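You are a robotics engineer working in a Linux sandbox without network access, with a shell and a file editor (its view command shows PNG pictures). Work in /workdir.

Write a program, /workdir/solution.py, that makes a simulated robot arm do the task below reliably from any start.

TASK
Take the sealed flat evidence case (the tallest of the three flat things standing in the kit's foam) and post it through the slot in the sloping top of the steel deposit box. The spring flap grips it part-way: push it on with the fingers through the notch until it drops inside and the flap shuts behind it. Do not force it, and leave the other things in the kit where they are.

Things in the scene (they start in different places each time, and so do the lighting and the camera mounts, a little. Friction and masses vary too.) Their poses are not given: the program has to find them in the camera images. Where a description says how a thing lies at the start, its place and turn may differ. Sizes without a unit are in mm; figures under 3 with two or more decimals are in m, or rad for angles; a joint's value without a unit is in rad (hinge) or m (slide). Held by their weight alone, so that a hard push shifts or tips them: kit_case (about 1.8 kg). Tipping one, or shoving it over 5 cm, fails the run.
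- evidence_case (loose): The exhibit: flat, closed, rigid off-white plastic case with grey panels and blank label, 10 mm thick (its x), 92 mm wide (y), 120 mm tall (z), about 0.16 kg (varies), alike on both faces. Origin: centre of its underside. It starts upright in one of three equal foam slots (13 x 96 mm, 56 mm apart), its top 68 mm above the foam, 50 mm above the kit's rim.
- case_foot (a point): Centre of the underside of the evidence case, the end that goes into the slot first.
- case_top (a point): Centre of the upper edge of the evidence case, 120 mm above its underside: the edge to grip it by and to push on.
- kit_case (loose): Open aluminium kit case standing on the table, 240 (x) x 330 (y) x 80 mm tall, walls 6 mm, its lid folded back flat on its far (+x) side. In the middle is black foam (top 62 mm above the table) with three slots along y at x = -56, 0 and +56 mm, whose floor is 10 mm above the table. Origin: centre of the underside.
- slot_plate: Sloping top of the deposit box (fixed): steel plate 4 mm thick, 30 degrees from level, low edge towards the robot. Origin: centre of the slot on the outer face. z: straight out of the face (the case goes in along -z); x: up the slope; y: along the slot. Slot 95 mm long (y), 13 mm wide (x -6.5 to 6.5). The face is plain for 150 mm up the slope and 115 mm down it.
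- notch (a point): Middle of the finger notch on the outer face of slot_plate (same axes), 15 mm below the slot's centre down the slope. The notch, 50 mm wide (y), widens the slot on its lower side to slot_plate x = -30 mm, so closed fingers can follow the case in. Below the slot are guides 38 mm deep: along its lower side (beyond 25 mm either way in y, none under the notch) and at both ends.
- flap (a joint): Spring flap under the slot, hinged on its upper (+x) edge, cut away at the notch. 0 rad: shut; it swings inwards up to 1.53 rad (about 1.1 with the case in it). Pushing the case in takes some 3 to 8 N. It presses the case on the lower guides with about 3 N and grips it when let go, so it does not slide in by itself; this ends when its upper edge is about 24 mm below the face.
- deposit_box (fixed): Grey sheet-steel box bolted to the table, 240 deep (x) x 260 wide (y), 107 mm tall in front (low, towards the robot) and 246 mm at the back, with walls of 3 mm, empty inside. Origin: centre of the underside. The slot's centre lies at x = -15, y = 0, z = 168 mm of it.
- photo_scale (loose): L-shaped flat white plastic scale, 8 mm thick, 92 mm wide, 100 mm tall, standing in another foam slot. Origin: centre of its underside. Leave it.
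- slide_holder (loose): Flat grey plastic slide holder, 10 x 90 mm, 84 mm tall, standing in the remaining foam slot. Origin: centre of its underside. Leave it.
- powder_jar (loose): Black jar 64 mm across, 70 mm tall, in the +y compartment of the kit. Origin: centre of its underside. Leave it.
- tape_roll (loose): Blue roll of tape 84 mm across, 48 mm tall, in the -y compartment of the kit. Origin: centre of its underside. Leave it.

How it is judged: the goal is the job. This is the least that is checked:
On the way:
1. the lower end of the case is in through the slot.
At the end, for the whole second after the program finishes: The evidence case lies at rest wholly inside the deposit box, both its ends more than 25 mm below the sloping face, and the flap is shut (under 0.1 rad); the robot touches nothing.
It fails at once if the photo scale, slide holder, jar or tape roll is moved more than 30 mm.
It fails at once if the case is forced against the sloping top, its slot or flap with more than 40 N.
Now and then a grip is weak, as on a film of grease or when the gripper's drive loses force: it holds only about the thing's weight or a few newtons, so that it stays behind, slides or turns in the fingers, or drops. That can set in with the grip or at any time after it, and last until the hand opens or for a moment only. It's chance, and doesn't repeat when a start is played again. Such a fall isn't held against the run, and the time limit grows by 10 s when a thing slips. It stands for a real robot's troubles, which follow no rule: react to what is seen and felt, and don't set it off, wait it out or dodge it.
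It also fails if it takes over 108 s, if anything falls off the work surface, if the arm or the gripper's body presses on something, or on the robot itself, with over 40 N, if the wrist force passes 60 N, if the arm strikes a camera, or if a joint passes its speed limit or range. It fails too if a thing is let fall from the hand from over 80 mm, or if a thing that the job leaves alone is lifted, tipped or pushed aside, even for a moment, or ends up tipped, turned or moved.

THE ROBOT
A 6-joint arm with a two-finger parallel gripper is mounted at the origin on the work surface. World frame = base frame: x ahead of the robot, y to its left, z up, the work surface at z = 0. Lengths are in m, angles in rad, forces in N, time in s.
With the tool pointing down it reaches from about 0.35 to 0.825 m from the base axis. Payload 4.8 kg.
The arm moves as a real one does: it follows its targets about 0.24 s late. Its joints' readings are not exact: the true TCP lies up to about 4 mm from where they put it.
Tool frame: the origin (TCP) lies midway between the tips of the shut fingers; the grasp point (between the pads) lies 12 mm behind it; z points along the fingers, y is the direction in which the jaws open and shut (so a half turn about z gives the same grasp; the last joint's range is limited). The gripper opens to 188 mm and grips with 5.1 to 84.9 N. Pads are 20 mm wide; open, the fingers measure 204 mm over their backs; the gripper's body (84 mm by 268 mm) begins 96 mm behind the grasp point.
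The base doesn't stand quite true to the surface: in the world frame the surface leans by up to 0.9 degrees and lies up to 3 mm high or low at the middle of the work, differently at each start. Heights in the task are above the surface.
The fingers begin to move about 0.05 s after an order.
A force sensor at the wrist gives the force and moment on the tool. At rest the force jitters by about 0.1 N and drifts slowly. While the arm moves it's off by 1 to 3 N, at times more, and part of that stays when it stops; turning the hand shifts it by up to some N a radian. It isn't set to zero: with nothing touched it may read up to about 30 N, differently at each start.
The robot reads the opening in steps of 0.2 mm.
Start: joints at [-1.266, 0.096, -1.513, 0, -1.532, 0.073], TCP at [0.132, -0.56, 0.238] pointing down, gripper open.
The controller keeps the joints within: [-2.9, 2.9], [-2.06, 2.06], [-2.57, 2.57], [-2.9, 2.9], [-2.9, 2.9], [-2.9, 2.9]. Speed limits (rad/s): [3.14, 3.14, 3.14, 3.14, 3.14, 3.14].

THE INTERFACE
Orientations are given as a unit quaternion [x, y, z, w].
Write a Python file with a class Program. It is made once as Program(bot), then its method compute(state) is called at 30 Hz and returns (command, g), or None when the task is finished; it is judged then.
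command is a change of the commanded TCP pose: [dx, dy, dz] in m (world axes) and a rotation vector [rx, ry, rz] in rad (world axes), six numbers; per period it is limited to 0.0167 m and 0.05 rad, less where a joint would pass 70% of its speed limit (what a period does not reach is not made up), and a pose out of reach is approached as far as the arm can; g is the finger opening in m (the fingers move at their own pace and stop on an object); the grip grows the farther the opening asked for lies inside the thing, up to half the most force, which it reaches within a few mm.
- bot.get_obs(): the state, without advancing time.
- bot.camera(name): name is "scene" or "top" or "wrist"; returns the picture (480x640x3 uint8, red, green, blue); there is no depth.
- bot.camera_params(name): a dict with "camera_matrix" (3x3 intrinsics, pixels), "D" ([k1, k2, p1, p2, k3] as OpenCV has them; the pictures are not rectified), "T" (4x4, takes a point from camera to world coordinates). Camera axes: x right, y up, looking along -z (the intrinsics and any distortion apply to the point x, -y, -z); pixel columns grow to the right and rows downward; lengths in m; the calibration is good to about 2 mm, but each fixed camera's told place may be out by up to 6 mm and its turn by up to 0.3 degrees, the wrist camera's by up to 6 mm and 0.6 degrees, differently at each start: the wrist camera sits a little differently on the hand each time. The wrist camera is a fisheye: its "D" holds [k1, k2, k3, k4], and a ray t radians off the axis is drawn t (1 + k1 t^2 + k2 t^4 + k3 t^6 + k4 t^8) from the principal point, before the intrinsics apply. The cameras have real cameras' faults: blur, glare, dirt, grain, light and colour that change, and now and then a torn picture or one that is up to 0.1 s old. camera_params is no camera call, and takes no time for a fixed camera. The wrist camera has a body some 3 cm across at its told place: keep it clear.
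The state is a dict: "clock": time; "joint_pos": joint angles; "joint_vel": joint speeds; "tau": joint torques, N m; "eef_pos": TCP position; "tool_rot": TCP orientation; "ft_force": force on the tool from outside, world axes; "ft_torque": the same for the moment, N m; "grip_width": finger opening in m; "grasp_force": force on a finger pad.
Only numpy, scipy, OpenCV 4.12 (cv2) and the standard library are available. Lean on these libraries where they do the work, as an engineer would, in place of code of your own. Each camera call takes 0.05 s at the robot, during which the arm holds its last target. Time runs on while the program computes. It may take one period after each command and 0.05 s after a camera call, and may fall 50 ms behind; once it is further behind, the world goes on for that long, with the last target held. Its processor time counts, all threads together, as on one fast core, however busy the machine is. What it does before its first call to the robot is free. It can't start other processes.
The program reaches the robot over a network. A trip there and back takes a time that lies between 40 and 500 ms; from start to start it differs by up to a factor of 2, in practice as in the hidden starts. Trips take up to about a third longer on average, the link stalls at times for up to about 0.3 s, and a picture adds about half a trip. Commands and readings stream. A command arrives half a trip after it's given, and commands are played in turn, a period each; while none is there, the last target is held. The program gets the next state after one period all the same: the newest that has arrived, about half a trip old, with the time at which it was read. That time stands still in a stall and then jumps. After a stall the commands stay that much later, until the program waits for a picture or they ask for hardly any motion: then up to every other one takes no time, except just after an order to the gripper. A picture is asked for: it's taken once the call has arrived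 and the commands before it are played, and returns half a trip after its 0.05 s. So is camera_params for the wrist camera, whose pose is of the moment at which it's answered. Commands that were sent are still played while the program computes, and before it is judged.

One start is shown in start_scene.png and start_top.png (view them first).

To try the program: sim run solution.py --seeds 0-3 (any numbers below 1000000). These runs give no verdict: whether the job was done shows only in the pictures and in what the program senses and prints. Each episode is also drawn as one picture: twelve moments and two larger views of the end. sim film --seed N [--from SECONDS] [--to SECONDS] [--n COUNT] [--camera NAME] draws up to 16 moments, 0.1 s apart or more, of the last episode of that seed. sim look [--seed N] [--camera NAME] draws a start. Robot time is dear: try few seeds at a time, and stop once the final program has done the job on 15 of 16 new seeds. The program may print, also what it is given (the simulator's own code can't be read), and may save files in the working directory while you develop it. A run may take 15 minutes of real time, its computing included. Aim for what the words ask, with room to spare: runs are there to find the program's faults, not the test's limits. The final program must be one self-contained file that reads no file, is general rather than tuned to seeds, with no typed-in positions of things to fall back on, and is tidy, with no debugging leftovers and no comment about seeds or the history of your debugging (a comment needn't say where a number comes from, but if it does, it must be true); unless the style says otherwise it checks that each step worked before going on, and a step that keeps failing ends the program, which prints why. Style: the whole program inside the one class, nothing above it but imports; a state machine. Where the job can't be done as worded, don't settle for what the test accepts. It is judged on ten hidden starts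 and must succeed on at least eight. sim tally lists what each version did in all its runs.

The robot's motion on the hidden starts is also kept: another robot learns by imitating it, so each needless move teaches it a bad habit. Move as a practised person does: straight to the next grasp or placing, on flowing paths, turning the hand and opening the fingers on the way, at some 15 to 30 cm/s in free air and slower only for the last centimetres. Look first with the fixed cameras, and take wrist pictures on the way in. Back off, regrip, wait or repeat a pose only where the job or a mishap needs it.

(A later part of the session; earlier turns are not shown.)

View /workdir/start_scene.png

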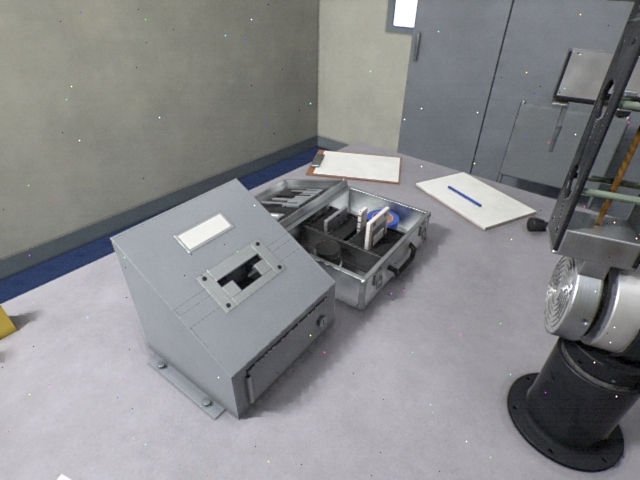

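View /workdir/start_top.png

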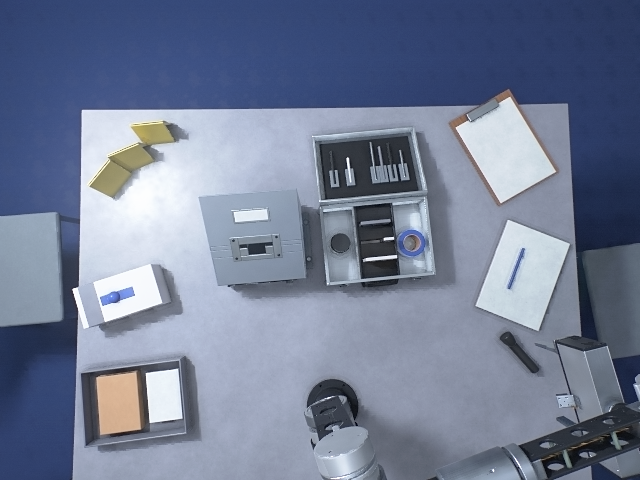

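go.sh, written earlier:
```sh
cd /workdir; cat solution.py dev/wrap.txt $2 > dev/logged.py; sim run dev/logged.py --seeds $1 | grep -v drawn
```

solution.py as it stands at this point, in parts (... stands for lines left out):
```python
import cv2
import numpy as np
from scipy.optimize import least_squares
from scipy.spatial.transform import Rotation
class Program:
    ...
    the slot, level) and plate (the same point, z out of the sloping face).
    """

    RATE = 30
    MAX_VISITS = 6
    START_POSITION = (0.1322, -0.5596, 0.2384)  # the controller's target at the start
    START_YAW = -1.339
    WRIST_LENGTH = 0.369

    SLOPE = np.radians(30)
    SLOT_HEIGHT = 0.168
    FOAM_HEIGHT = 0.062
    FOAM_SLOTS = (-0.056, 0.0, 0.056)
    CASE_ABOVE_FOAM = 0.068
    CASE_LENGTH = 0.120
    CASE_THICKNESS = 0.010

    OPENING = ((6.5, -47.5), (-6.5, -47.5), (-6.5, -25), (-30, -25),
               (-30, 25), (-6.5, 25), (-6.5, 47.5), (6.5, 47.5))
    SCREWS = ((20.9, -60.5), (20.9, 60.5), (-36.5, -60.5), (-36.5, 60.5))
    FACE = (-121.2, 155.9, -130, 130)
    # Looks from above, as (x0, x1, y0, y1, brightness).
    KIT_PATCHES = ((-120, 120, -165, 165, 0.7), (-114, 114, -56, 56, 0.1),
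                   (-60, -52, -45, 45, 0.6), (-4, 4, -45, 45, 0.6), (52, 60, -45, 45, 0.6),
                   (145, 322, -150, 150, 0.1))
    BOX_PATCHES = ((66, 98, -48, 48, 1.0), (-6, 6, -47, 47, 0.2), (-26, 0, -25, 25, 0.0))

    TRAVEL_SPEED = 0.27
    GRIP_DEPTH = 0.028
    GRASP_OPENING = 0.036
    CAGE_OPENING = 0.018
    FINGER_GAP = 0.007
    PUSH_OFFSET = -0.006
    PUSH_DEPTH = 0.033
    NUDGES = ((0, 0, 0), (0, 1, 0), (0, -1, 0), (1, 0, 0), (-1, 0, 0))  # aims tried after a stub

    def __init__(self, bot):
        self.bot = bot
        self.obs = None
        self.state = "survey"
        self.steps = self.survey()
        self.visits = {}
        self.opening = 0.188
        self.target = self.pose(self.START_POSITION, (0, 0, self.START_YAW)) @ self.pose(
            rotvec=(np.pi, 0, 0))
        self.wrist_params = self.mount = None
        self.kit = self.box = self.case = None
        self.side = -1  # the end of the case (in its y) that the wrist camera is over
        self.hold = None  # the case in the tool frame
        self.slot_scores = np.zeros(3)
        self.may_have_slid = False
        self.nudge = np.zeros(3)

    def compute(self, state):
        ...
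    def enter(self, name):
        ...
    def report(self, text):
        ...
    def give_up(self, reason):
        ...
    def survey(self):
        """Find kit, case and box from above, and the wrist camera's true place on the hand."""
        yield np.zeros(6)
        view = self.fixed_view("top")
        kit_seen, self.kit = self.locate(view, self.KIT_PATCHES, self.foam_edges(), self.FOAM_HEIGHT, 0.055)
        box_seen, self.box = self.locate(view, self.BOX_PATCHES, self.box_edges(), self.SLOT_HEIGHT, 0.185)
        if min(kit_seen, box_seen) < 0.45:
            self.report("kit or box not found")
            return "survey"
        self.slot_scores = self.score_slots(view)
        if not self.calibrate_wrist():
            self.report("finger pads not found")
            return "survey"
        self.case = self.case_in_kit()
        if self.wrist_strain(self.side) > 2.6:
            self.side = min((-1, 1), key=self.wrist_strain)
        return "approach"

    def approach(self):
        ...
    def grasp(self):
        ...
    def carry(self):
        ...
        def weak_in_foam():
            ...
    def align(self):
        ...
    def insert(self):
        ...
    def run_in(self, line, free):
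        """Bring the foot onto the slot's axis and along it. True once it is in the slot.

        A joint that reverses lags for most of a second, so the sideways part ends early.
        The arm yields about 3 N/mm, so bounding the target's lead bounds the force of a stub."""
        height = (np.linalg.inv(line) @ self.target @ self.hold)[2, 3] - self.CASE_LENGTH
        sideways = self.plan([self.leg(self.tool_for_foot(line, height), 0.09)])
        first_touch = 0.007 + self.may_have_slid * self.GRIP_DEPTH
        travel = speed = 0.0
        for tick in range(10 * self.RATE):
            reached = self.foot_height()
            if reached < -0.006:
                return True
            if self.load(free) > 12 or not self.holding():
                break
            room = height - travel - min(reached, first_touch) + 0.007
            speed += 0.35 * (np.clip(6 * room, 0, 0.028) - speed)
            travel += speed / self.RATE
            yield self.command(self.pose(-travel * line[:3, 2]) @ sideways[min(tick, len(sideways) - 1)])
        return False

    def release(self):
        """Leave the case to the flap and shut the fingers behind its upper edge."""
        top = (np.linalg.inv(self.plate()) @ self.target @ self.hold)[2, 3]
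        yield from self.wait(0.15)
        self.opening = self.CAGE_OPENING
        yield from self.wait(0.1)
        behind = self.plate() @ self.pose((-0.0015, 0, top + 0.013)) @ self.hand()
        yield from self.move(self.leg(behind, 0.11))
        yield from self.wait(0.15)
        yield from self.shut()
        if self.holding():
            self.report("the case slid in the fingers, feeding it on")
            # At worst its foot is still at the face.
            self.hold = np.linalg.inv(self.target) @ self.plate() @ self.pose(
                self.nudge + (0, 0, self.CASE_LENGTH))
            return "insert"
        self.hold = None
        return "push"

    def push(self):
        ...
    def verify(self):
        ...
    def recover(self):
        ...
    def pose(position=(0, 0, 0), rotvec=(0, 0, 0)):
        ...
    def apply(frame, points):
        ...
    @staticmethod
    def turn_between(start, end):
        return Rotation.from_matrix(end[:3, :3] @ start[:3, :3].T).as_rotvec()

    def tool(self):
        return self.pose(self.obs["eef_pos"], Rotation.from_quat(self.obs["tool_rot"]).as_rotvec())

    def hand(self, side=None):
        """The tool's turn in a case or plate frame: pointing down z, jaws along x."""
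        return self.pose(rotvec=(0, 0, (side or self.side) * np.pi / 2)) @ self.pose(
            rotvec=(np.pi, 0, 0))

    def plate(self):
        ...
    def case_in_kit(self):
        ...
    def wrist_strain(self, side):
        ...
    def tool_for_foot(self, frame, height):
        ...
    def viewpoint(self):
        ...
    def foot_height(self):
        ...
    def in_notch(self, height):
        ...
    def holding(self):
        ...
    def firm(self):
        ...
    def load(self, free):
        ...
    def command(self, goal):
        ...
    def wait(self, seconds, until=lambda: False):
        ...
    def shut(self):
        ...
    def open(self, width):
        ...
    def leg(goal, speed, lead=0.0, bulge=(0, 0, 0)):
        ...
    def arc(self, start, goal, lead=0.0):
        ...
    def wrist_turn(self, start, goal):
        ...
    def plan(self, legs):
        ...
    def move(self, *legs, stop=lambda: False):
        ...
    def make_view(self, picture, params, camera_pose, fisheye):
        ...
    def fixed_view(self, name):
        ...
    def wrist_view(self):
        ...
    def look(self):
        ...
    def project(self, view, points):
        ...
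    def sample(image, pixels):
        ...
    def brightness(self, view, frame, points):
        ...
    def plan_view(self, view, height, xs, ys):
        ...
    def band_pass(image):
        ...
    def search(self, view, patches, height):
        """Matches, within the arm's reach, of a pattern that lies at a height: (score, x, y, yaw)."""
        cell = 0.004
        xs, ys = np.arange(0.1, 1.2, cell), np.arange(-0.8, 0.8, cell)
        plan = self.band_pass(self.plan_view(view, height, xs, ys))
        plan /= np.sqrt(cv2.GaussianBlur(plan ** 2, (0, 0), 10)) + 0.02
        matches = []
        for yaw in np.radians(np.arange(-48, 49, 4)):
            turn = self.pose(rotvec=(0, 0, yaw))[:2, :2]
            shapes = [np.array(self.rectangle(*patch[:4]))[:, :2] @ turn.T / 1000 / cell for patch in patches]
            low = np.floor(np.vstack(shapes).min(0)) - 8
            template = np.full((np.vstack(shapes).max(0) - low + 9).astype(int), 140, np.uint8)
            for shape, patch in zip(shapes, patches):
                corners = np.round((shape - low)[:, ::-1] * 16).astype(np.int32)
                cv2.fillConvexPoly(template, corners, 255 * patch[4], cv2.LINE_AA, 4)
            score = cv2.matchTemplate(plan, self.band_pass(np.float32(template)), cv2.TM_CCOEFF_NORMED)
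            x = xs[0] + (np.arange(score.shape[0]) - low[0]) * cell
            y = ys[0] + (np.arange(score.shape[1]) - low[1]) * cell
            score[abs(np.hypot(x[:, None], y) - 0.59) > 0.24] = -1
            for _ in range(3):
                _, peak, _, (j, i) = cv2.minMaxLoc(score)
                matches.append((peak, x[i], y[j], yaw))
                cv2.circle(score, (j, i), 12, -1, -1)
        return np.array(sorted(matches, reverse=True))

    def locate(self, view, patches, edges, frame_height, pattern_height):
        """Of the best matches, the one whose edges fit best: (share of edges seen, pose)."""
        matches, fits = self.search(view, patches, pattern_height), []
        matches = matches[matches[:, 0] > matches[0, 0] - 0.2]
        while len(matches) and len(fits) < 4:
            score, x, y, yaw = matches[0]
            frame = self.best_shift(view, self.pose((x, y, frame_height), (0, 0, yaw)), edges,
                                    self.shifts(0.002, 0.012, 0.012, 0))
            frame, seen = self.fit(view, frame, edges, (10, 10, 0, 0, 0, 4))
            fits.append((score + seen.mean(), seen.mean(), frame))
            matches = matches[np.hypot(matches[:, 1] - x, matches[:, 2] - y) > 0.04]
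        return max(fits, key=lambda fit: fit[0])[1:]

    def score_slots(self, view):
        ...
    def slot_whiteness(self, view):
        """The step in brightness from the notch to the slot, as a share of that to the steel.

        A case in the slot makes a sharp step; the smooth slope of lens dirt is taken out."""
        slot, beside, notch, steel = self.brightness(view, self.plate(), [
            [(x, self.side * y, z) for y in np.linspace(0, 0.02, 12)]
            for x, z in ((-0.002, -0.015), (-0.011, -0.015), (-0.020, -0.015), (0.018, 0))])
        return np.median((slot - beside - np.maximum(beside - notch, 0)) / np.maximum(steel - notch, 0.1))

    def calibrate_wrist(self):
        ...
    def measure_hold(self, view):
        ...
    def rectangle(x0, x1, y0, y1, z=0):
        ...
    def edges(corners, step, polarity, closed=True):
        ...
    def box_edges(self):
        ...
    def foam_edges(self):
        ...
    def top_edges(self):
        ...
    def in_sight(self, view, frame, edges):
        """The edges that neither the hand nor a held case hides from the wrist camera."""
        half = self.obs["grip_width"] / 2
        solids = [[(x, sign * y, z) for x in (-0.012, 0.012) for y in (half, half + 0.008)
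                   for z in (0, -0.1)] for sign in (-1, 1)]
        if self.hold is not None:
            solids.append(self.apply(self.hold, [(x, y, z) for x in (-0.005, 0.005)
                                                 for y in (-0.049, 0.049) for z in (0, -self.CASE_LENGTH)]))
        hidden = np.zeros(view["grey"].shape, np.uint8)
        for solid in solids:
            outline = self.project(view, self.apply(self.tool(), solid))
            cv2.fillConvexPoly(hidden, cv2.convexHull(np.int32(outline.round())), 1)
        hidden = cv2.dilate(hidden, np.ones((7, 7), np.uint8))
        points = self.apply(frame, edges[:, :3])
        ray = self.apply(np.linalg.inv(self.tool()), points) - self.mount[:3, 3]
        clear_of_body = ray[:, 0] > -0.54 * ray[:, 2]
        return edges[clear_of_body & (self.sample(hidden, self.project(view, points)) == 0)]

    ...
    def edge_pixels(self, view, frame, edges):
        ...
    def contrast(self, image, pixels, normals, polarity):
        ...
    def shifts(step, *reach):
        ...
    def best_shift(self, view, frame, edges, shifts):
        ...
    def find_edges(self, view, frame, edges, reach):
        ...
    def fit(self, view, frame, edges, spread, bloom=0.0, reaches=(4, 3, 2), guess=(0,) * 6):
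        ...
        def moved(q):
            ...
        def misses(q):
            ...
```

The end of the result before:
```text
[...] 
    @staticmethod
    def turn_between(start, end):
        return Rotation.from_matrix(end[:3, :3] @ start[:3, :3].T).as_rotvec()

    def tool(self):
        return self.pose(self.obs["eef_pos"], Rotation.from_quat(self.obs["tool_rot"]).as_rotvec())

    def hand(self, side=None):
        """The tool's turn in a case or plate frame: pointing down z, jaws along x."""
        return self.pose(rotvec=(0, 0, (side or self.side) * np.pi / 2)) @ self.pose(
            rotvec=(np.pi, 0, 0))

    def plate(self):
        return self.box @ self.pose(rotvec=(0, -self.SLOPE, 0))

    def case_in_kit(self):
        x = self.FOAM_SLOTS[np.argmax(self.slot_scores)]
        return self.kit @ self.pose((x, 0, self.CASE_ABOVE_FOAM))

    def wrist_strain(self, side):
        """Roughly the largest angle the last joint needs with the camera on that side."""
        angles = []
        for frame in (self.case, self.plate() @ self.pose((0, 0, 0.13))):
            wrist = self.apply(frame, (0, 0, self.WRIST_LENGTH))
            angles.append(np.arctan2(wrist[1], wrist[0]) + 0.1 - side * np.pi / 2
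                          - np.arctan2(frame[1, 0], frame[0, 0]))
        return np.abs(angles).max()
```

```bash
cd /workdir; python3 - <<'E'
s=open('solution.py').read()
def rep(a,b):
    global s
    assert s.count(a)==1,a
    s=s.replace(a,b)
rep('''        yield from self.wait(0.15)
        yield from self.shut()
''','''        yield from self.wait(0.15)
        yield from self.open(self.CAGE_OPENING)  # the readings must show it before they are trusted
        yield from self.shut()
''')
rep("def hand(self, side=None):","def hand(self):")
rep('''        return self.pose(rotvec=(0, 0, (side or self.side) * np.pi / 2)) @ self.pose(
            rotvec=(np.pi, 0, 0))
''','''        return self.pointing_down((0, 0, 0), self.side * np.pi / 2)
''')
rep('''    def hand(self):''','''    def pointing_down(self, position, yaw):
        return self.pose(position, (0, 0, yaw)) @ self.pose(rotvec=(np.pi, 0, 0))

    def hand(self):''')
rep('''self.pose(self.START_POSITION, (0, 0, self.START_YAW)) @ self.pose(
            rotvec=(np.pi, 0, 0))''','''self.pointing_down(self.START_POSITION, self.START_YAW)''')
rep('''self.locate(view, self.KIT_PATCHES, self.foam_edges(), self.FOAM_HEIGHT, 0.055)''','''self.locate(view, self.KIT_PATCHES, 0.055,
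                                         self.foam_edges(), self.FOAM_HEIGHT)''')
rep('''self.locate(view, self.BOX_PATCHES, self.box_edges(), self.SLOT_HEIGHT, 0.185)''','''self.locate(view, self.BOX_PATCHES, 0.185,
                                         self.box_edges(), self.SLOT_HEIGHT)''')
rep("def locate(self, view, patches, edges, frame_height, pattern_height):","def locate(self, view, patches, pattern_height, edges, frame_height):")
rep('''            yield self.command(self.pose(-travel * line[:3, 2]) @ sideways[min(tick, len(sideways) - 1)])
''','''            aligned = sideways[min(tick, len(sideways) - 1)]
            yield self.command(self.pose(-travel * line[:3, 2]) @ aligned)
''')
rep('''            shapes = [np.array(self.rectangle(*patch[:4]))[:, :2] @ turn.T / 1000 / cell for patch in patches]
''','''            shapes = [np.array(self.rectangle(*patch[:4]))[:, :2] @ turn.T / 1000 / cell
                      for patch in patches]
''')
rep('''        return np.median((slot - beside - np.maximum(beside - notch, 0)) / np.maximum(steel - notch, 0.1))
''','''        step = slot - beside - np.maximum(beside - notch, 0)
        return np.median(step / np.maximum(steel - notch, 0.1))
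''')
rep('''            solids.append(self.apply(self.hold, [(x, y, z) for x in (-0.005, 0.005)
                                                 for y in (-0.049, 0.049) for z in (0, -self.CASE_LENGTH)]))
''','''            solids.append(self.apply(self.hold, [
                (x, y, z) for x in (-0.005, 0.005) for y in (-0.049, 0.049)
                for z in (0, -self.CASE_LENGTH)]))
''')
rep("    WRIST_LENGTH = 0.369\n","    WRIST_LENGTH = 0.369  # from the TCP back to where the wrist axes meet\n")
rep("    FINGER_GAP = 0.007\n    PUSH_OFFSET = -0.006\n    PUSH_DEPTH = 0.033\n","    FINGER_GAP = 0.007  # between fingertips and face when the case is let go\n    PUSH_OFFSET = -0.006  # down the slope, to keep the shut fingers inside the notch\n    PUSH_DEPTH = 0.033\n")
rep("    CAGE_OPENING = 0.018\n","    CAGE_OPENING = 0.018  # lets go of the case but keeps it from tipping\n")
rep("    OPENING = (","    # The slot with its notch, the four screws round it and the sloping face, in the plate frame.\n    OPENING = (")
rep("    # Looks from above, as","    # How kit and box look from above, as")
open('solution.py','w').write(s)
E
sed -n '350,$p' solution.py; cd dev; (cat inj.txt; echo "MODE='ins'") > d.txt; sh go.sh 39-39 dev/d.txt; python3 an.py t 37 | awk 'NR%3==0 || /--/' | tail -75
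```

```text
                          - np.arctan2(frame[1, 0], frame[0, 0]))
        return np.abs(angles).max()

    def tool_for_foot(self, frame, height):
        """The tool pose that stands the held case on a frame's z axis, its foot at a height."""
        return frame @ self.pose((0, 0, height + self.CASE_LENGTH)) @ np.linalg.inv(self.hold)

    def viewpoint(self):
        """Over the slot, where the camera sees the case's foot against the dark notch."""
        return self.tool_for_foot(self.plate() @ self.pose((-0.007, -0.026 * self.side, 0)), 0.047)

    def foot_height(self):
        return (np.linalg.inv(self.plate()) @ self.tool() @ self.hold)[2, 3] - self.CASE_LENGTH

    def in_notch(self, height):
        return self.plate() @ self.pose((self.PUSH_OFFSET, 0, height)) @ self.hand()

    # ------------------------------------------------------------------ motion

    def holding(self):
        return self.obs["grip_width"] > 0.006

    def firm(self):
        return self.obs["grasp_force"] > 20

    def load(self, free):
        return np.linalg.norm(self.obs["ft_force"] - free)

    def command(self, goal):
        step = np.r_[(goal - self.target)[:3, 3], self.turn_between(self.target, goal)]
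        self.target = goal
        return step

    def wait(self, seconds, until=lambda: False):
        for _ in range(round(seconds * self.RATE)):
            if until():
                return
            yield np.zeros(6)

    def shut(self):
        self.opening = 0.0
        yield from self.wait(1.5, lambda: self.obs["grip_width"] < 0.002 or self.firm())

    def open(self, width):
        self.opening = width
        yield from self.wait(1.5, lambda: self.obs["grip_width"] > width - 0.004)

    @staticmethod
    def leg(goal, speed, lead=0.0, bulge=(0, 0, 0)):
        """One stretch of a move; it starts lead seconds before the previous one ends."""
        return dict(goal=goal, speed=speed, lead=lead, bulge=np.array(bulge, float))

    def arc(self, start, goal, lead=0.0):
        """A leg through free air, bowed just enough to clear the box and the robot's base."""
        u = np.linspace(0, 1, 25)[:, None]
        bow = 4 * u * (1 - u)
        line = start[:3, 3] + u * (goal - start)[:3, 3]
        outward = np.r_[line[12, :2], 0] / np.linalg.norm(line[12, :2])
        nearest = np.linalg.norm(line[:, :2], axis=1)
        bulge = outward * 1.1 * max(min(0.39, nearest[0], nearest[-1]) - nearest.min(), 0)
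        parts = [(x, y, z) for x in (-0.045, 0.045) for y, z in ((0, 0), (-0.135, -0.1), (0.135, -0.1))]
        if self.hold is not None:
            parts += list(self.apply(self.hold, [(0, y, -self.CASE_LENGTH) for y in (-0.046, 0.046)]))
        turns = Rotation.from_rotvec(u * self.wrist_turn(start, goal)).as_matrix() @ start[:3, :3]
        offsets = np.einsum("nij,kj->kni", turns, parts)
        for _ in range(25):
            x, y, z = self.apply(np.linalg.inv(self.box), line + bow * bulge + offsets).T
            over = (abs(x - 0.015) < 0.145) & (abs(y) < 0.155) & (bow > 0.2)
            if not np.any(over & (z < x * np.tan(self.SLOPE) + 0.03)):
                break
            bulge[2] += 0.01
        return self.leg(goal, self.TRAVEL_SPEED, lead, bulge)

    def wrist_turn(self, start, goal):
        """The turn between two tool poses, the way round that the last joint's range allows."""
        turn = self.turn_between(start, goal)
        swing = np.arctan2(goal[1, 3], goal[0, 3]) - np.arctan2(start[1, 3], start[0, 3])
        if abs(turn[2]) > 1.5 and abs(self.obs["joint_pos"][5] + swing - turn[2]) > np.pi:
            turn *= 1 - 2 * np.pi / np.linalg.norm(turn)
        return turn

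    def plan(self, legs):
        """Poses, one per period, along legs whose smooth speed profiles overlap."""
        start, end_tick, parts = self.target, 0, []
        for leg in legs:
            shift, turn = (leg["goal"] - start)[:3, 3], self.wrist_turn(start, leg["goal"])
            length = np.hypot(np.linalg.norm(shift), 2.3 * np.linalg.norm(leg["bulge"]))
            cruise = max(length / leg["speed"], np.linalg.norm(turn) / 1.3, 0.15)
            ramp = np.clip(2.6 * length / cruise, 0.27, 0.7)
            profile = np.convolve(np.ones(int(np.ceil(cruise * self.RATE))),
                                  np.hanning(round(ramp * self.RATE) + 2)[1:-1])
            first = max(end_tick - round(leg["lead"] * self.RATE), 0)
            parts.append((first, np.cumsum(profile) / profile.sum(), shift, turn, leg["bulge"]))
            start, end_tick = leg["goal"], max(end_tick, first + len(profile))
        poses = np.tile(self.target, (end_tick, 1, 1))
        for first, progress, shift, turn, bulge in parts:
            u = np.r_[np.zeros(first), progress, np.ones(end_tick - first - len(progress))][:, None]
            poses[:, :3, 3] += u * shift + 4 * u * (1 - u) * bulge
            poses[:, :3, :3] = Rotation.from_rotvec(u * turn).as_matrix() @ poses[:, :3, :3]
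        return poses

    def move(self, *legs, stop=lambda: False):
        """Follow the legs. Returns False if the stop condition cut the move short."""
        for goal in self.plan(legs):
            if stop():
                return False
            yield self.command(goal)
        return True

    # ------------------------------------------------------------------ pictures

    def make_view(self, picture, params, camera_pose, fisheye):
        grey = cv2.cvtColor(picture, cv2.COLOR_RGB2GRAY).astype(np.float32) / 255
        grey /= max(np.percentile(grey[:300:4, ::4], 90), 0.2) / 0.85
        return dict(grey=cv2.GaussianBlur(grey, (0, 0), 0.7),
                    light=cv2.GaussianBlur(grey ** 2, (0, 0), 0.8),
                    K=params["camera_matrix"], D=params["D"], T=camera_pose, fisheye=fisheye)

    def fixed_view(self, name):
        params = self.bot.camera_params(name)
        return self.make_view(self.bot.camera(name), params, params["T"], False)

    def wrist_view(self):
        picture = self.bot.camera("wrist")
        self.obs = self.bot.get_obs()
        return self.make_view(picture, self.wrist_params, self.tool() @ self.mount, True)

    def look(self):
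        """A wrist picture, taken once the arm has caught up with its target."""
        yield from self.wait(0.45)
        for _ in range(3):
            view = self.wrist_view()
            if np.abs(self.obs["joint_vel"]).max() < 0.03:
                break
        if np.linalg.norm((self.tool() - self.target)[:3, 3]) > 0.003:
            self.target = self.tool()  # the controller has not followed every command
        return view

    def project(self, view, points):
        local = (np.reshape(points, (-1, 3)) - view["T"][:3, 3]) @ view["T"][:3, :3] * (1, -1, -1)
        model = cv2.fisheye if view["fisheye"] else cv2
        pixels = model.projectPoints(local[:, None], np.zeros(3), np.zeros(3), view["K"], view["D"])[0]
        return pixels.reshape(np.shape(points)[:-1] + (2,))

    @staticmethod
    def sample(image, pixels):
        grid = np.asarray(pixels, np.float32).reshape(-1, np.shape(pixels)[-2], 2)
        values = cv2.remap(image, grid, None, cv2.INTER_LINEAR, borderMode=cv2.BORDER_REPLICATE)
        return values.reshape(np.shape(pixels)[:-1])

    def brightness(self, view, frame, points):
        return self.sample(view["grey"], self.project(view, self.apply(frame, points)))

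    # ------------------------------------------------------------------ finding things

    def plan_view(self, view, height, xs, ys):
        """The picture resampled on a level grid (rows along x)."""
        coarse = [np.linspace(axis[0], axis[-1], 25) for axis in (xs, ys)]
        grid = np.stack(np.meshgrid(*coarse, [height], indexing="ij"), -1)[:, :, 0]
        pixels = self.project(view, grid).astype(np.float32)
        index = np.meshgrid(*[np.linspace(0, 24, len(axis), dtype=np.float32) for axis in (ys, xs)])
        return self.sample(view["grey"], cv2.remap(pixels, *index, cv2.INTER_LINEAR))

    @staticmethod
    def band_pass(image):
        return cv2.GaussianBlur(image, (0, 0), 0.7) - cv2.GaussianBlur(image, (0, 0), 4)

    def search(self, view, patches, height):
        """Matches, within the arm's reach, of a pattern that lies at a height: (score, x, y, yaw)."""
        cell = 0.004
        xs, ys = np.arange(0.1, 1.2, cell), np.arange(-0.8, 0.8, cell)
        plan = self.band_pass(self.plan_view(view, height, xs, ys))
        plan /= np.sqrt(cv2.GaussianBlur(plan ** 2, (0, 0), 10)) + 0.02
        matches = []
        for yaw in np.radians(np.arange(-48, 49, 4)):
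            turn = self.pose(rotvec=(0, 0, yaw))[:2, :2]
            shapes = [np.array(self.rectangle(*patch[:4]))[:, :2] @ turn.T / 1000 / cell
                      for patch in patches]
            low = np.floor(np.vstack(shapes).min(0)) - 8
            template = np.full((np.vstack(shapes).max(0) - low + 9).astype(int), 140, np.uint8)
            for shape, patch in zip(shapes, patches):
                corners = np.round((shape - low)[:, ::-1] * 16).astype(np.int32)
                cv2.fillConvexPoly(template, corners, 255 * patch[4], cv2.LINE_AA, 4)
            score = cv2.matchTemplate(plan, self.band_pass(np.float32(template)), cv2.TM_CCOEFF_NORMED)
            x = xs[0] + (np.arange(score.shape[0]) - low[0]) * cell
            y = ys[0] + (np.arange(score.shape[1]) - low[1]) * cell
            score[abs(np.hypot(x[:, None], y) - 0.59) > 0.24] = -1
            for _ in range(3):
                _, peak, _, (j, i) = cv2.minMaxLoc(score)
                matches.append((peak, x[i], y[j], yaw))
                cv2.circle(score, (j, i), 12, -1, -1)
        return np.array(sorted(matches, reverse=True))

    def locate(self, view, patches, pattern_height, edges, frame_height):
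        """Of the best matches, the one whose edges fit best: (share of edges seen, pose)."""
        matches, fits = self.search(view, patches, pattern_height), []
        matches = matches[matches[:, 0] > matches[0, 0] - 0.2]
        while len(matches) and len(fits) < 4:
            score, x, y, yaw = matches[0]
            frame = self.best_shift(view, self.pose((x, y, frame_height), (0, 0, yaw)), edges,
                                    self.shifts(0.002, 0.012, 0.012, 0))
            frame, seen = self.fit(view, frame, edges, (10, 10, 0, 0, 0, 4))
            fits.append((score + seen.mean(), seen.mean(), frame))
            matches = matches[np.hypot(matches[:, 1] - x, matches[:, 2] - y) > 0.04]
        return max(fits, key=lambda fit: fit[0])[1:]

    def score_slots(self, view):
        """How white each foam slot is, over its whole length, at the height of the case's top."""
        lines = [[[(x + dx, y, self.CASE_ABOVE_FOAM) for y in np.linspace(-0.038, 0.038, 20)]
                  for dx in (-0.004, -0.002, 0, 0.002, 0.004)] for x in self.FOAM_SLOTS]
        return np.percentile(self.brightness(view, self.kit, lines), 30, axis=2).max(1)

    def slot_whiteness(self, view):
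        """The step in brightness from the notch to the slot, as a share of that to the steel.

        A case in the slot makes a sharp step; the smooth slope of lens dirt is taken out."""
        slot, beside, notch, steel = self.brightness(view, self.plate(), [
            [(x, self.side * y, z) for y in np.linspace(0, 0.02, 12)]
            for x, z in ((-0.002, -0.015), (-0.011, -0.015), (-0.020, -0.015), (0.018, 0))])
        step = slot - beside - np.maximum(beside - notch, 0)
        return np.median(step / np.maximum(steel - notch, 0.1))

    def calibrate_wrist(self):
        """Correct the told camera mount so that the open pads appear where they are."""
        self.wrist_params = self.bot.camera_params("wrist")
        self.obs = self.bot.get_obs()
        self.mount = np.linalg.inv(self.tool()) @ self.wrist_params["T"]
        view = self.wrist_view()
        half = 500 * self.obs["grip_width"]
        edges = np.vstack([self.edges([(9, y, -1), (-10, y, -1), (-10, y, -58)], 2, np.sign(y), False)
                           for y in (half, -half)])
        tool = self.best_shift(view, self.tool(), edges, self.shifts(0.0015, 0.009, 0.009, 0.006))
        tool, seen = self.fit(view, tool, edges, (4, 4, 4, 0.35, 0.35, 0.35))
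        self.mount = np.linalg.inv(tool) @ view["T"]
        return seen.mean() > 0.6

    def measure_hold(self, view):
        """Update where the case sits in the fingers from its narrow side and upper edge."""
        end, foot = 46 * self.side, -1000 * self.CASE_LENGTH
        foot_edges = self.edges([(-5, end, foot + 45), (-5, end, foot), (5, end, foot),
                                 (5, end, foot + 45)], (8, 0.7, 8), self.side, False)
        corner_edges = self.edges([(-5, end), (5, end)], 1, 0, False)
        long_edges = np.vstack([self.edges([(x, end), (x, -end / 2)], 8, 0, False) for x in (-5, 5)])
        case = self.tool() @ self.hold
        by_foot = self.best_shift(view, case, foot_edges, self.shifts(0.0007, 0.0014, 0.012, 0))
        foot_y = (np.linalg.inv(case) @ by_foot)[1, 3]
        # The upper corner lies between where a shift and where a turn of the case would put it.
        by_corner = self.best_shift(view, case @ self.pose((0, foot_y / 2, 0)), corner_edges,
                                    self.shifts(0.0005, 0, abs(foot_y) / 2 + 0.0025, 0))
        corner_y = (np.linalg.inv(case) @ by_corner)[1, 3]
        case, seen = self.fit(view, case, np.vstack([foot_edges, corner_edges, long_edges]),
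                              (0.25, 2.5, 1, 0.7, 0.3, 0.1), bloom=0.3, reaches=(2.5, 2.5),
                              guess=(0, corner_y, 0, (foot_y - corner_y) / self.CASE_LENGTH, 0, 0))
        if seen[:len(foot_edges)][foot_edges[:, 2] == foot / 1000].mean() < 0.6:
            return False
        self.hold = np.linalg.inv(self.tool()) @ case
        return True

    # ------------------------------------------------------------------ edge models

    @staticmethod
    def rectangle(x0, x1, y0, y1, z=0):
        return (x0, y0, z), (x1, y0, z), (x1, y1, z), (x0, y1, z)

    @staticmethod
    def edges(corners, step, polarity, closed=True):
        """Rows of (point, direction, polarity) along a polyline, about step mm apart.

        Polarity 1: as the camera sees it, the line's right side is the brighter;
        -1: the left side; 0: either."""
        corners = np.array([(*corner, 0)[:3] for corner in corners], float)
        starts = corners if closed else corners[:-1]
        rows = []
        for a, b, spacing in zip(starts, np.roll(corners, -1, 0), np.broadcast_to(step, len(starts))):
            length = np.linalg.norm(b - a)
            margin = min(max(2.5, spacing), length / 2)
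            for s in np.linspace(margin, length - margin, int((length - 2 * margin) / spacing) + 1):
                rows.append((*(a + (b - a) * s / length) / 1000, *(b - a) / length, polarity))
        return np.array(rows)

    def box_edges(self):
        ring = 3.8 * np.array([(np.cos(a), np.sin(a)) for a in np.arange(12) * np.pi / 6])
        edges = np.vstack([self.edges(self.OPENING, 2.5, -1),
                           *[self.edges(ring + screw, 2, 1) for screw in self.SCREWS],
                           self.edges(self.rectangle(*self.FACE), 10, 0)])
        tilt = self.pose(rotvec=(0, -self.SLOPE, 0))
        return np.c_[self.apply(tilt, edges[:, :3]), self.apply(tilt, edges[:, 3:6]), edges[:, 6]]

    def foam_edges(self):
        """The dark band across the kit: it ends at the rim and at the two dividers."""
        edges = self.edges(self.rectangle(-112.8, 112.8, -58.5, 58.5, 18), (12, 4, 12, 4), 1)
        edges[abs(edges[:, 3]) > 0.5, 2] = 0.008
        return edges

    def top_edges(self):
        """The case's upper edge, without the near end, which merges with the narrow side."""
        end = 46 * self.side
        return np.vstack([self.edges([(-5, end), (-5, -end)], 3, self.side * -1, False),
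                          self.edges([(5, end), (5, -end)], 3, self.side, False),
                          self.edges([(-5, -end), (5, -end)], 1, 0, False)])

    def in_sight(self, view, frame, edges):
        """The edges that neither the hand nor a held case hides from the wrist camera."""
        half = self.obs["grip_width"] / 2
        solids = [[(x, sign * y, z) for x in (-0.012, 0.012) for y in (half, half + 0.008)
                   for z in (0, -0.1)] for sign in (-1, 1)]
        if self.hold is not None:
            solids.append(self.apply(self.hold, [
                (x, y, z) for x in (-0.005, 0.005) for y in (-0.049, 0.049)
                for z in (0, -self.CASE_LENGTH)]))
        hidden = np.zeros(view["grey"].shape, np.uint8)
        for solid in solids:
            outline = self.project(view, self.apply(self.tool(), solid))
            cv2.fillConvexPoly(hidden, cv2.convexHull(np.int32(outline.round())), 1)
        hidden = cv2.dilate(hidden, np.ones((7, 7), np.uint8))
        points = self.apply(frame, edges[:, :3])
        ray = self.apply(np.linalg.inv(self.tool()), points) - self.mount[:3, 3]
        clear_of_body = ray[:, 0] > -0.54 * ray[:, 2]
        return edges[clear_of_body & (self.sample(hidden, self.project(view, points)) == 0)]

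    # ------------------------------------------------------------------ edge fitting

    def edge_pixels(self, view, frame, edges):
        pixels, ahead = self.project(view, self.apply(
            frame, [edges[:, :3], edges[:, :3] + 0.001 * edges[:, 3:6]]))
        normals = (ahead - pixels)[:, ::-1] * (-1, 1)
        return pixels, normals / np.linalg.norm(normals, axis=1, keepdims=True)

    def contrast(self, image, pixels, normals, polarity):
        step = self.sample(image, pixels + normals) - self.sample(image, pixels - normals)
        return np.where(polarity == 0, 0.7 * abs(step), polarity * step)

    @staticmethod
    def shifts(step, *reach):
        axes = [np.arange(-round(r / step), round(r / step) + 1) * step for r in reach]
        return np.stack(np.meshgrid(*axes), -1).reshape(-1, 3)

    def best_shift(self, view, frame, edges, shifts):
        """The frame, shifted along its own axes to put the most contrast under the edges."""
        pixels, normals = self.edge_pixels(view, frame, edges)
        moved = self.project(view, self.apply(frame, edges[:, :3] + 0.001 * np.eye(3)[:, None]))
        trials = pixels + np.einsum("sk,knc->snc", shifts / 0.001, moved - pixels)
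        contrast = self.contrast(view["grey"], trials, 1.5 * normals, edges[:, 6])
        distance = (shifts ** 2).sum(1)
        scores = np.tanh(contrast / 0.25).mean(1) - 0.08 * distance / distance.max()
        return frame @ self.pose(shifts[scores.argmax()])

    def find_edges(self, view, frame, edges, reach):
        """Where each edge really is, within reach pixels: point, normal and weight."""
        pixels, normals = self.edge_pixels(view, frame, edges)
        offsets = np.arange(-reach - 1, reach + 1.01, 0.25)
        # Blur spreads in linear light, so edges are located there.
        response = self.contrast(view["light"], pixels + offsets[:, None, None] * normals,
                                 normals, edges[:, 6])
        peak = offsets[response.argmax(0)]
        crest = np.maximum(response - 0.7 * response.max(0), 0) + 1e-9
        crest *= abs(offsets[:, None] - peak) <= 2
        found = pixels + (offsets @ crest / crest.sum(0))[:, None] * normals
        strength = self.contrast(view["grey"], found, 1.5 * normals, edges[:, 6])
        return found, normals, np.clip((strength - 0.015) / 0.08, 0, 1) * (abs(peak) <= reach)

    def fit(self, view, frame, edges, spread, bloom=0.0, reaches=(4, 3, 2), guess=(0,) * 6):
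        """Refine a pose on a picture. Returns the pose and which of the edges were seen.

        spread: how far the pose may be out along (mm) and about (degrees) its own axes.
        bloom: how many pixels glare may move the edges towards their dark side."""
        scale = np.r_[np.multiply(spread, np.repeat([0.001, np.pi / 180], 3)), bloom] + 1e-9
        q = np.r_[guess, 0] / scale

        def moved(q):
            return frame @ self.pose(*np.split((q * scale)[:6], 2))

        def misses(q):
            pixels = self.project(view, self.apply(moved(q), edges[:, :3]))
            return ((pixels - found) * normals).sum(1) - q[6] * bloom * edges[:, 6]

        for reach in reaches:
            found, normals, weight = self.find_edges(view, moved(q), edges, reach)
            trust = weight / (1 + (misses(q) / reach) ** 2)
            for _ in range(2):
                q = least_squares(lambda q: np.r_[trust * misses(q), q], q, method="lm", xtol=1e-3).x
                trust = weight / np.sqrt(1 + (misses(q) / 0.8) ** 4)
        return moved(q), (weight > 0.2) & (abs(misses(q)) < 1.4)
seed 39: ran (30.04 s, 0.26 s of it while the program computed)
  peaks (forces smoothed over 0.04 s; joint_speed as a share of its limit): {'wrist_N': 7.28, 'joint_speed': 0.29}
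  printed:
    LOG 037_13749
     17.0 s, release: the case slid in the fingers, feeding it on
     20.6 s, release: the case slid in the fingers, feeding it on
     28.6 s, verify: the case is in the box and the slot is clear
1 run
-- survey 0.00 
-- approach 0.00 
-- grasp 4.83 
-- carry 6.99 [  0.   0. -28. -90.   0. 180.]
-- align 10.22 [  0.   0. -28. -90.   0. 180.]
-- insert 10.69 [  -0.04   -0.19  -27.83  -90.01    0.17 -179.6 ]
11.40 [-5.1 15.1 39.5] [-8.5 24.7 44.6] [-0.4 -0.4  0.6] 9.7 42
11.70 [-0.   0.  31.2] [-9.1 24.9 43.4] [-0.2  0.8  1.2] 9.7 42
12.00 [-0.   0.  22.8] [-3.4  9.  36.7] [ 0.  -0.2  0.8] 9.7 42
12.30 [-0.   0.  14.4] [ 0.3  0.5 29.1] [-0.1  0.1  0.9] 9.7 42
12.60 [-0.  0.  6.] [ 1.3  0.2 22.3] [0.2 0.5 0.3] 9.7 42
12.90 [-0.   0.   0.1] [ 0.1  0.1 12.6] [-0.1  0.   1. ] 9.7 42
13.20 [-0.   0.  -0.8] [-0.3  0.1  4.2] [-0.4  0.1  0.4] 9.7 42
13.50 [-0.   0.  -5.2] [-0.3  0.1  0.4] [-0.3 -0.1  0.4] 9.7 42
13.80 [-0.   0.  -7.8] [-0.4  0.2 -2.1] [-0.2 -0.5  0.9] 9.7 42
14.10 [ -0.    0.  -11.2] [-0.4  0.1 -5.6] [-0.8 -1.1  3. ] 9.7 42
14.40 [  0.    0.  -19.4] [-0.3  0.6 -8.2] [-0.5 -0.5  3.9] 9.7 42
14.70 [  0.    0.  -38.8] [ -0.1   0.2 -12.1] [-0.3 -0.3  3.1] 10.1 0
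15.00 [  0.    0.  -58.2] [ -0.1   0.  -25.2] [-0.3 -0.7  3. ] 10.1 0
15.30 [  0.    0.  -77.6] [ -0.2   0.  -43.9] [-0.7 -0.4  3.7] 10.1 1
-- release 15.57 [  -0.04   -0.19  -27.83  -90.01    0.17 -179.6 ]
15.80 [-0.3 -0.2  7.1] [-0.2 -0.3 16.5] [-0.9  0.   2.6] 10.1 1
16.10 [-0.9 -0.1 27.4] [0.3 0.3 8.6] [0.  0.6 4.5] 16.5 0
16.40 [-1.5 -0.  47.8] [-0.6 -1.5  9.2] [-0.2  0.4  1.8] 17.9 0
16.70 [-1.5  0.  47.8] [-2.8 -2.5 32.3] [ 0.5 -0.6  1.2] 17.9 0
-- insert 17.00 [ -0.    -1.5  -72.17 -90.     0.   180.  ]
17.20 [ 0.   0.  -4.8] [ 0.4 -1.2 -0.7] [ 1.2 -0.2  1.2] 9.9 10
17.50 [ 0.   0.  -7.6] [ 0.3 -0.7 -0.1] [ 0.6 -0.1  2. ] 9.9 5
17.80 [ 0.   0.  -8.1] [ 1.   3.1 -2.4] [ 0.  -0.5  2.4] 9.9 5
18.10 [  0.    0.  -11.1] [ 0.3  1.7 -6.1] [0.7 0.1 2.4] 9.9 5
18.40 [  0.    0.  -24.9] [ 0.   0.3 -8.7] [ 1.5 -0.1  2.9] 10.1 5
18.70 [ -0.    0.  -40.5] [  0.1   0.1 -14.1] [ 1.7 -0.1  3.3] 10.1 5
-- release 18.80 [ -0.    -1.5  -72.17 -90.     0.   180.  ]
18.90 [-1.5  0.   7. ] [-1.2  0.4 24.1] [1.5 0.6 6.2] 9.7 42
19.20 [-1.5  0.  14.5] [-1.1 -0.6  9.5] [2.5 1.7 2. ] 9.7 42
19.50 [-1.5  0.  46. ] [-2.4 -0.9  7. ] [ 0.6 -0.2  2.5] 17.9 0
19.80 [-1.5  0.  78. ] [-1.9 -4.6 20.6] [ 0.8 -0.8  2.5] 17.9 0
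20.10 [-1.5  0.  92.2] [-1.3 -0.5 54. ] [1.  0.3 3.1] 17.9 0
20.40 [-1.5  0.  92.2] [-1.2  0.3 83.3] [ 0.2 -0.1  3.2] 17.9 0
-- insert 20.63 [ -0.    -1.5  -27.83 -90.     0.   180.  ]
20.90 [-0.   0.  -6.2] [-0.3 -0.4 -0.6] [ 1.2 -0.1 -1.6] 8.9 42
21.20 [-0.   0.  -7.8] [-0.1 -0.2 -0.3] [ 1.1 -0.5  0.2] 8.9 42
21.50 [-0.   0.  -8.4] [ 1.4  2.5 -3.2] [-0.  -0.5  2.5] 8.9 42
21.80 [ -0.    0.  -12.6] [ 0.4  1.2 -6.8] [1.  0.1 2.3] 8.9 42
22.10 [  0.    0.  -30.9] [-0.1  0.5 -9.3] [1.2 0.5 2.2] 8.9 42
22.39 [  0.   0. -50.] [ -0.    0.1 -17.8] [ 1.9 -0.4  2.5] 8.9 42
22.70 [  0.    0.  -69.2] [  0.2   0.2 -35.8] [1.9 0.8 2.9] 8.9 42
23.00 [ -0.    0.  -84.9] [  0.4   0.4 -54.7] [2.1 0.3 2.5] 8.9 42
-- release 23.10 [ -0.    -1.5  -27.83 -90.     0.   180.  ]
23.20 [-1.5 -0.   7. ] [-1.1  0.5 24.7] [2.6 0.7 2.9] 8.9 42
23.50 [-1.5  0.  14.2] [-1.1  0.8 10.1] [3. 1. 3.] 8.9 42
23.80 [-1.5  0.  43.3] [-2.9 -1.4  7.1] [ 0.9 -0.2  2.5] 17.9 0
24.10 [-1.5  0.  47.8] [-2.9 -3.  20.4] [ 0.5 -0.4  1.3] 17.9 0
24.40 [-1.5  0.  47.8] [-1.4 -0.3 43.5] [ 0.6 -0.5  2.5] 17.9 0
-- push 24.60 
24.60 [-1.5  0.  47.8] [-1.7 -0.1 46.9] [ 0.7 -0.1  2.2] 1.5 0
24.90 [-5.9  0.  41.1] [-1.6 -0.1 47.8] [ 0.3 -0.2  2. ] 0.4 0
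25.20 [-6.   0.  23.9] [-1.8  0.3 48. ] [ 0.2 -0.3  2.2] 0.4 0
25.50 [-6.   0.   5.9] [-5.6  3.  39.2] [0.9 0.3 2.7] 0.4 0
25.80 [ -6.   0. -12.] [-6.3  1.  19.9] [ 0.8 -0.1  2.1] 0.4 0
26.10 [ -6.    0.  -29.7] [-6.   0.   1.4] [ 0.8 -0.7  2.7] 0.4 0
26.40 [ -6.   0. -33.] [ -6.   -0.  -16.6] [ 0.4 -0.4  2.6] 0.4 0
-- verify 26.59 
26.90 [ -6.    0.  -15.6] [ -6.    0.  -32.2] [ 0.9 -0.1  2.4] 0.4 0
27.20 [-6.   0.  28.3] [ -6.    0.  -32.6] [0.7 0.  2.6] 0.4 0
27.50 [-6.   0.  66.5] [ -7.8  -3.6 -12.1] [ 0.1 -0.7  2.4] 0.4 0
27.80 [-6.  0. 70.] [-6.3 -0.9 31.4] [ 1.  -0.1  1.9] 0.4 0
28.10 [-6.  0. 70.] [-6.1  0.1 63.3] [ 1.1 -0.5  3.9] 0.4 0
```

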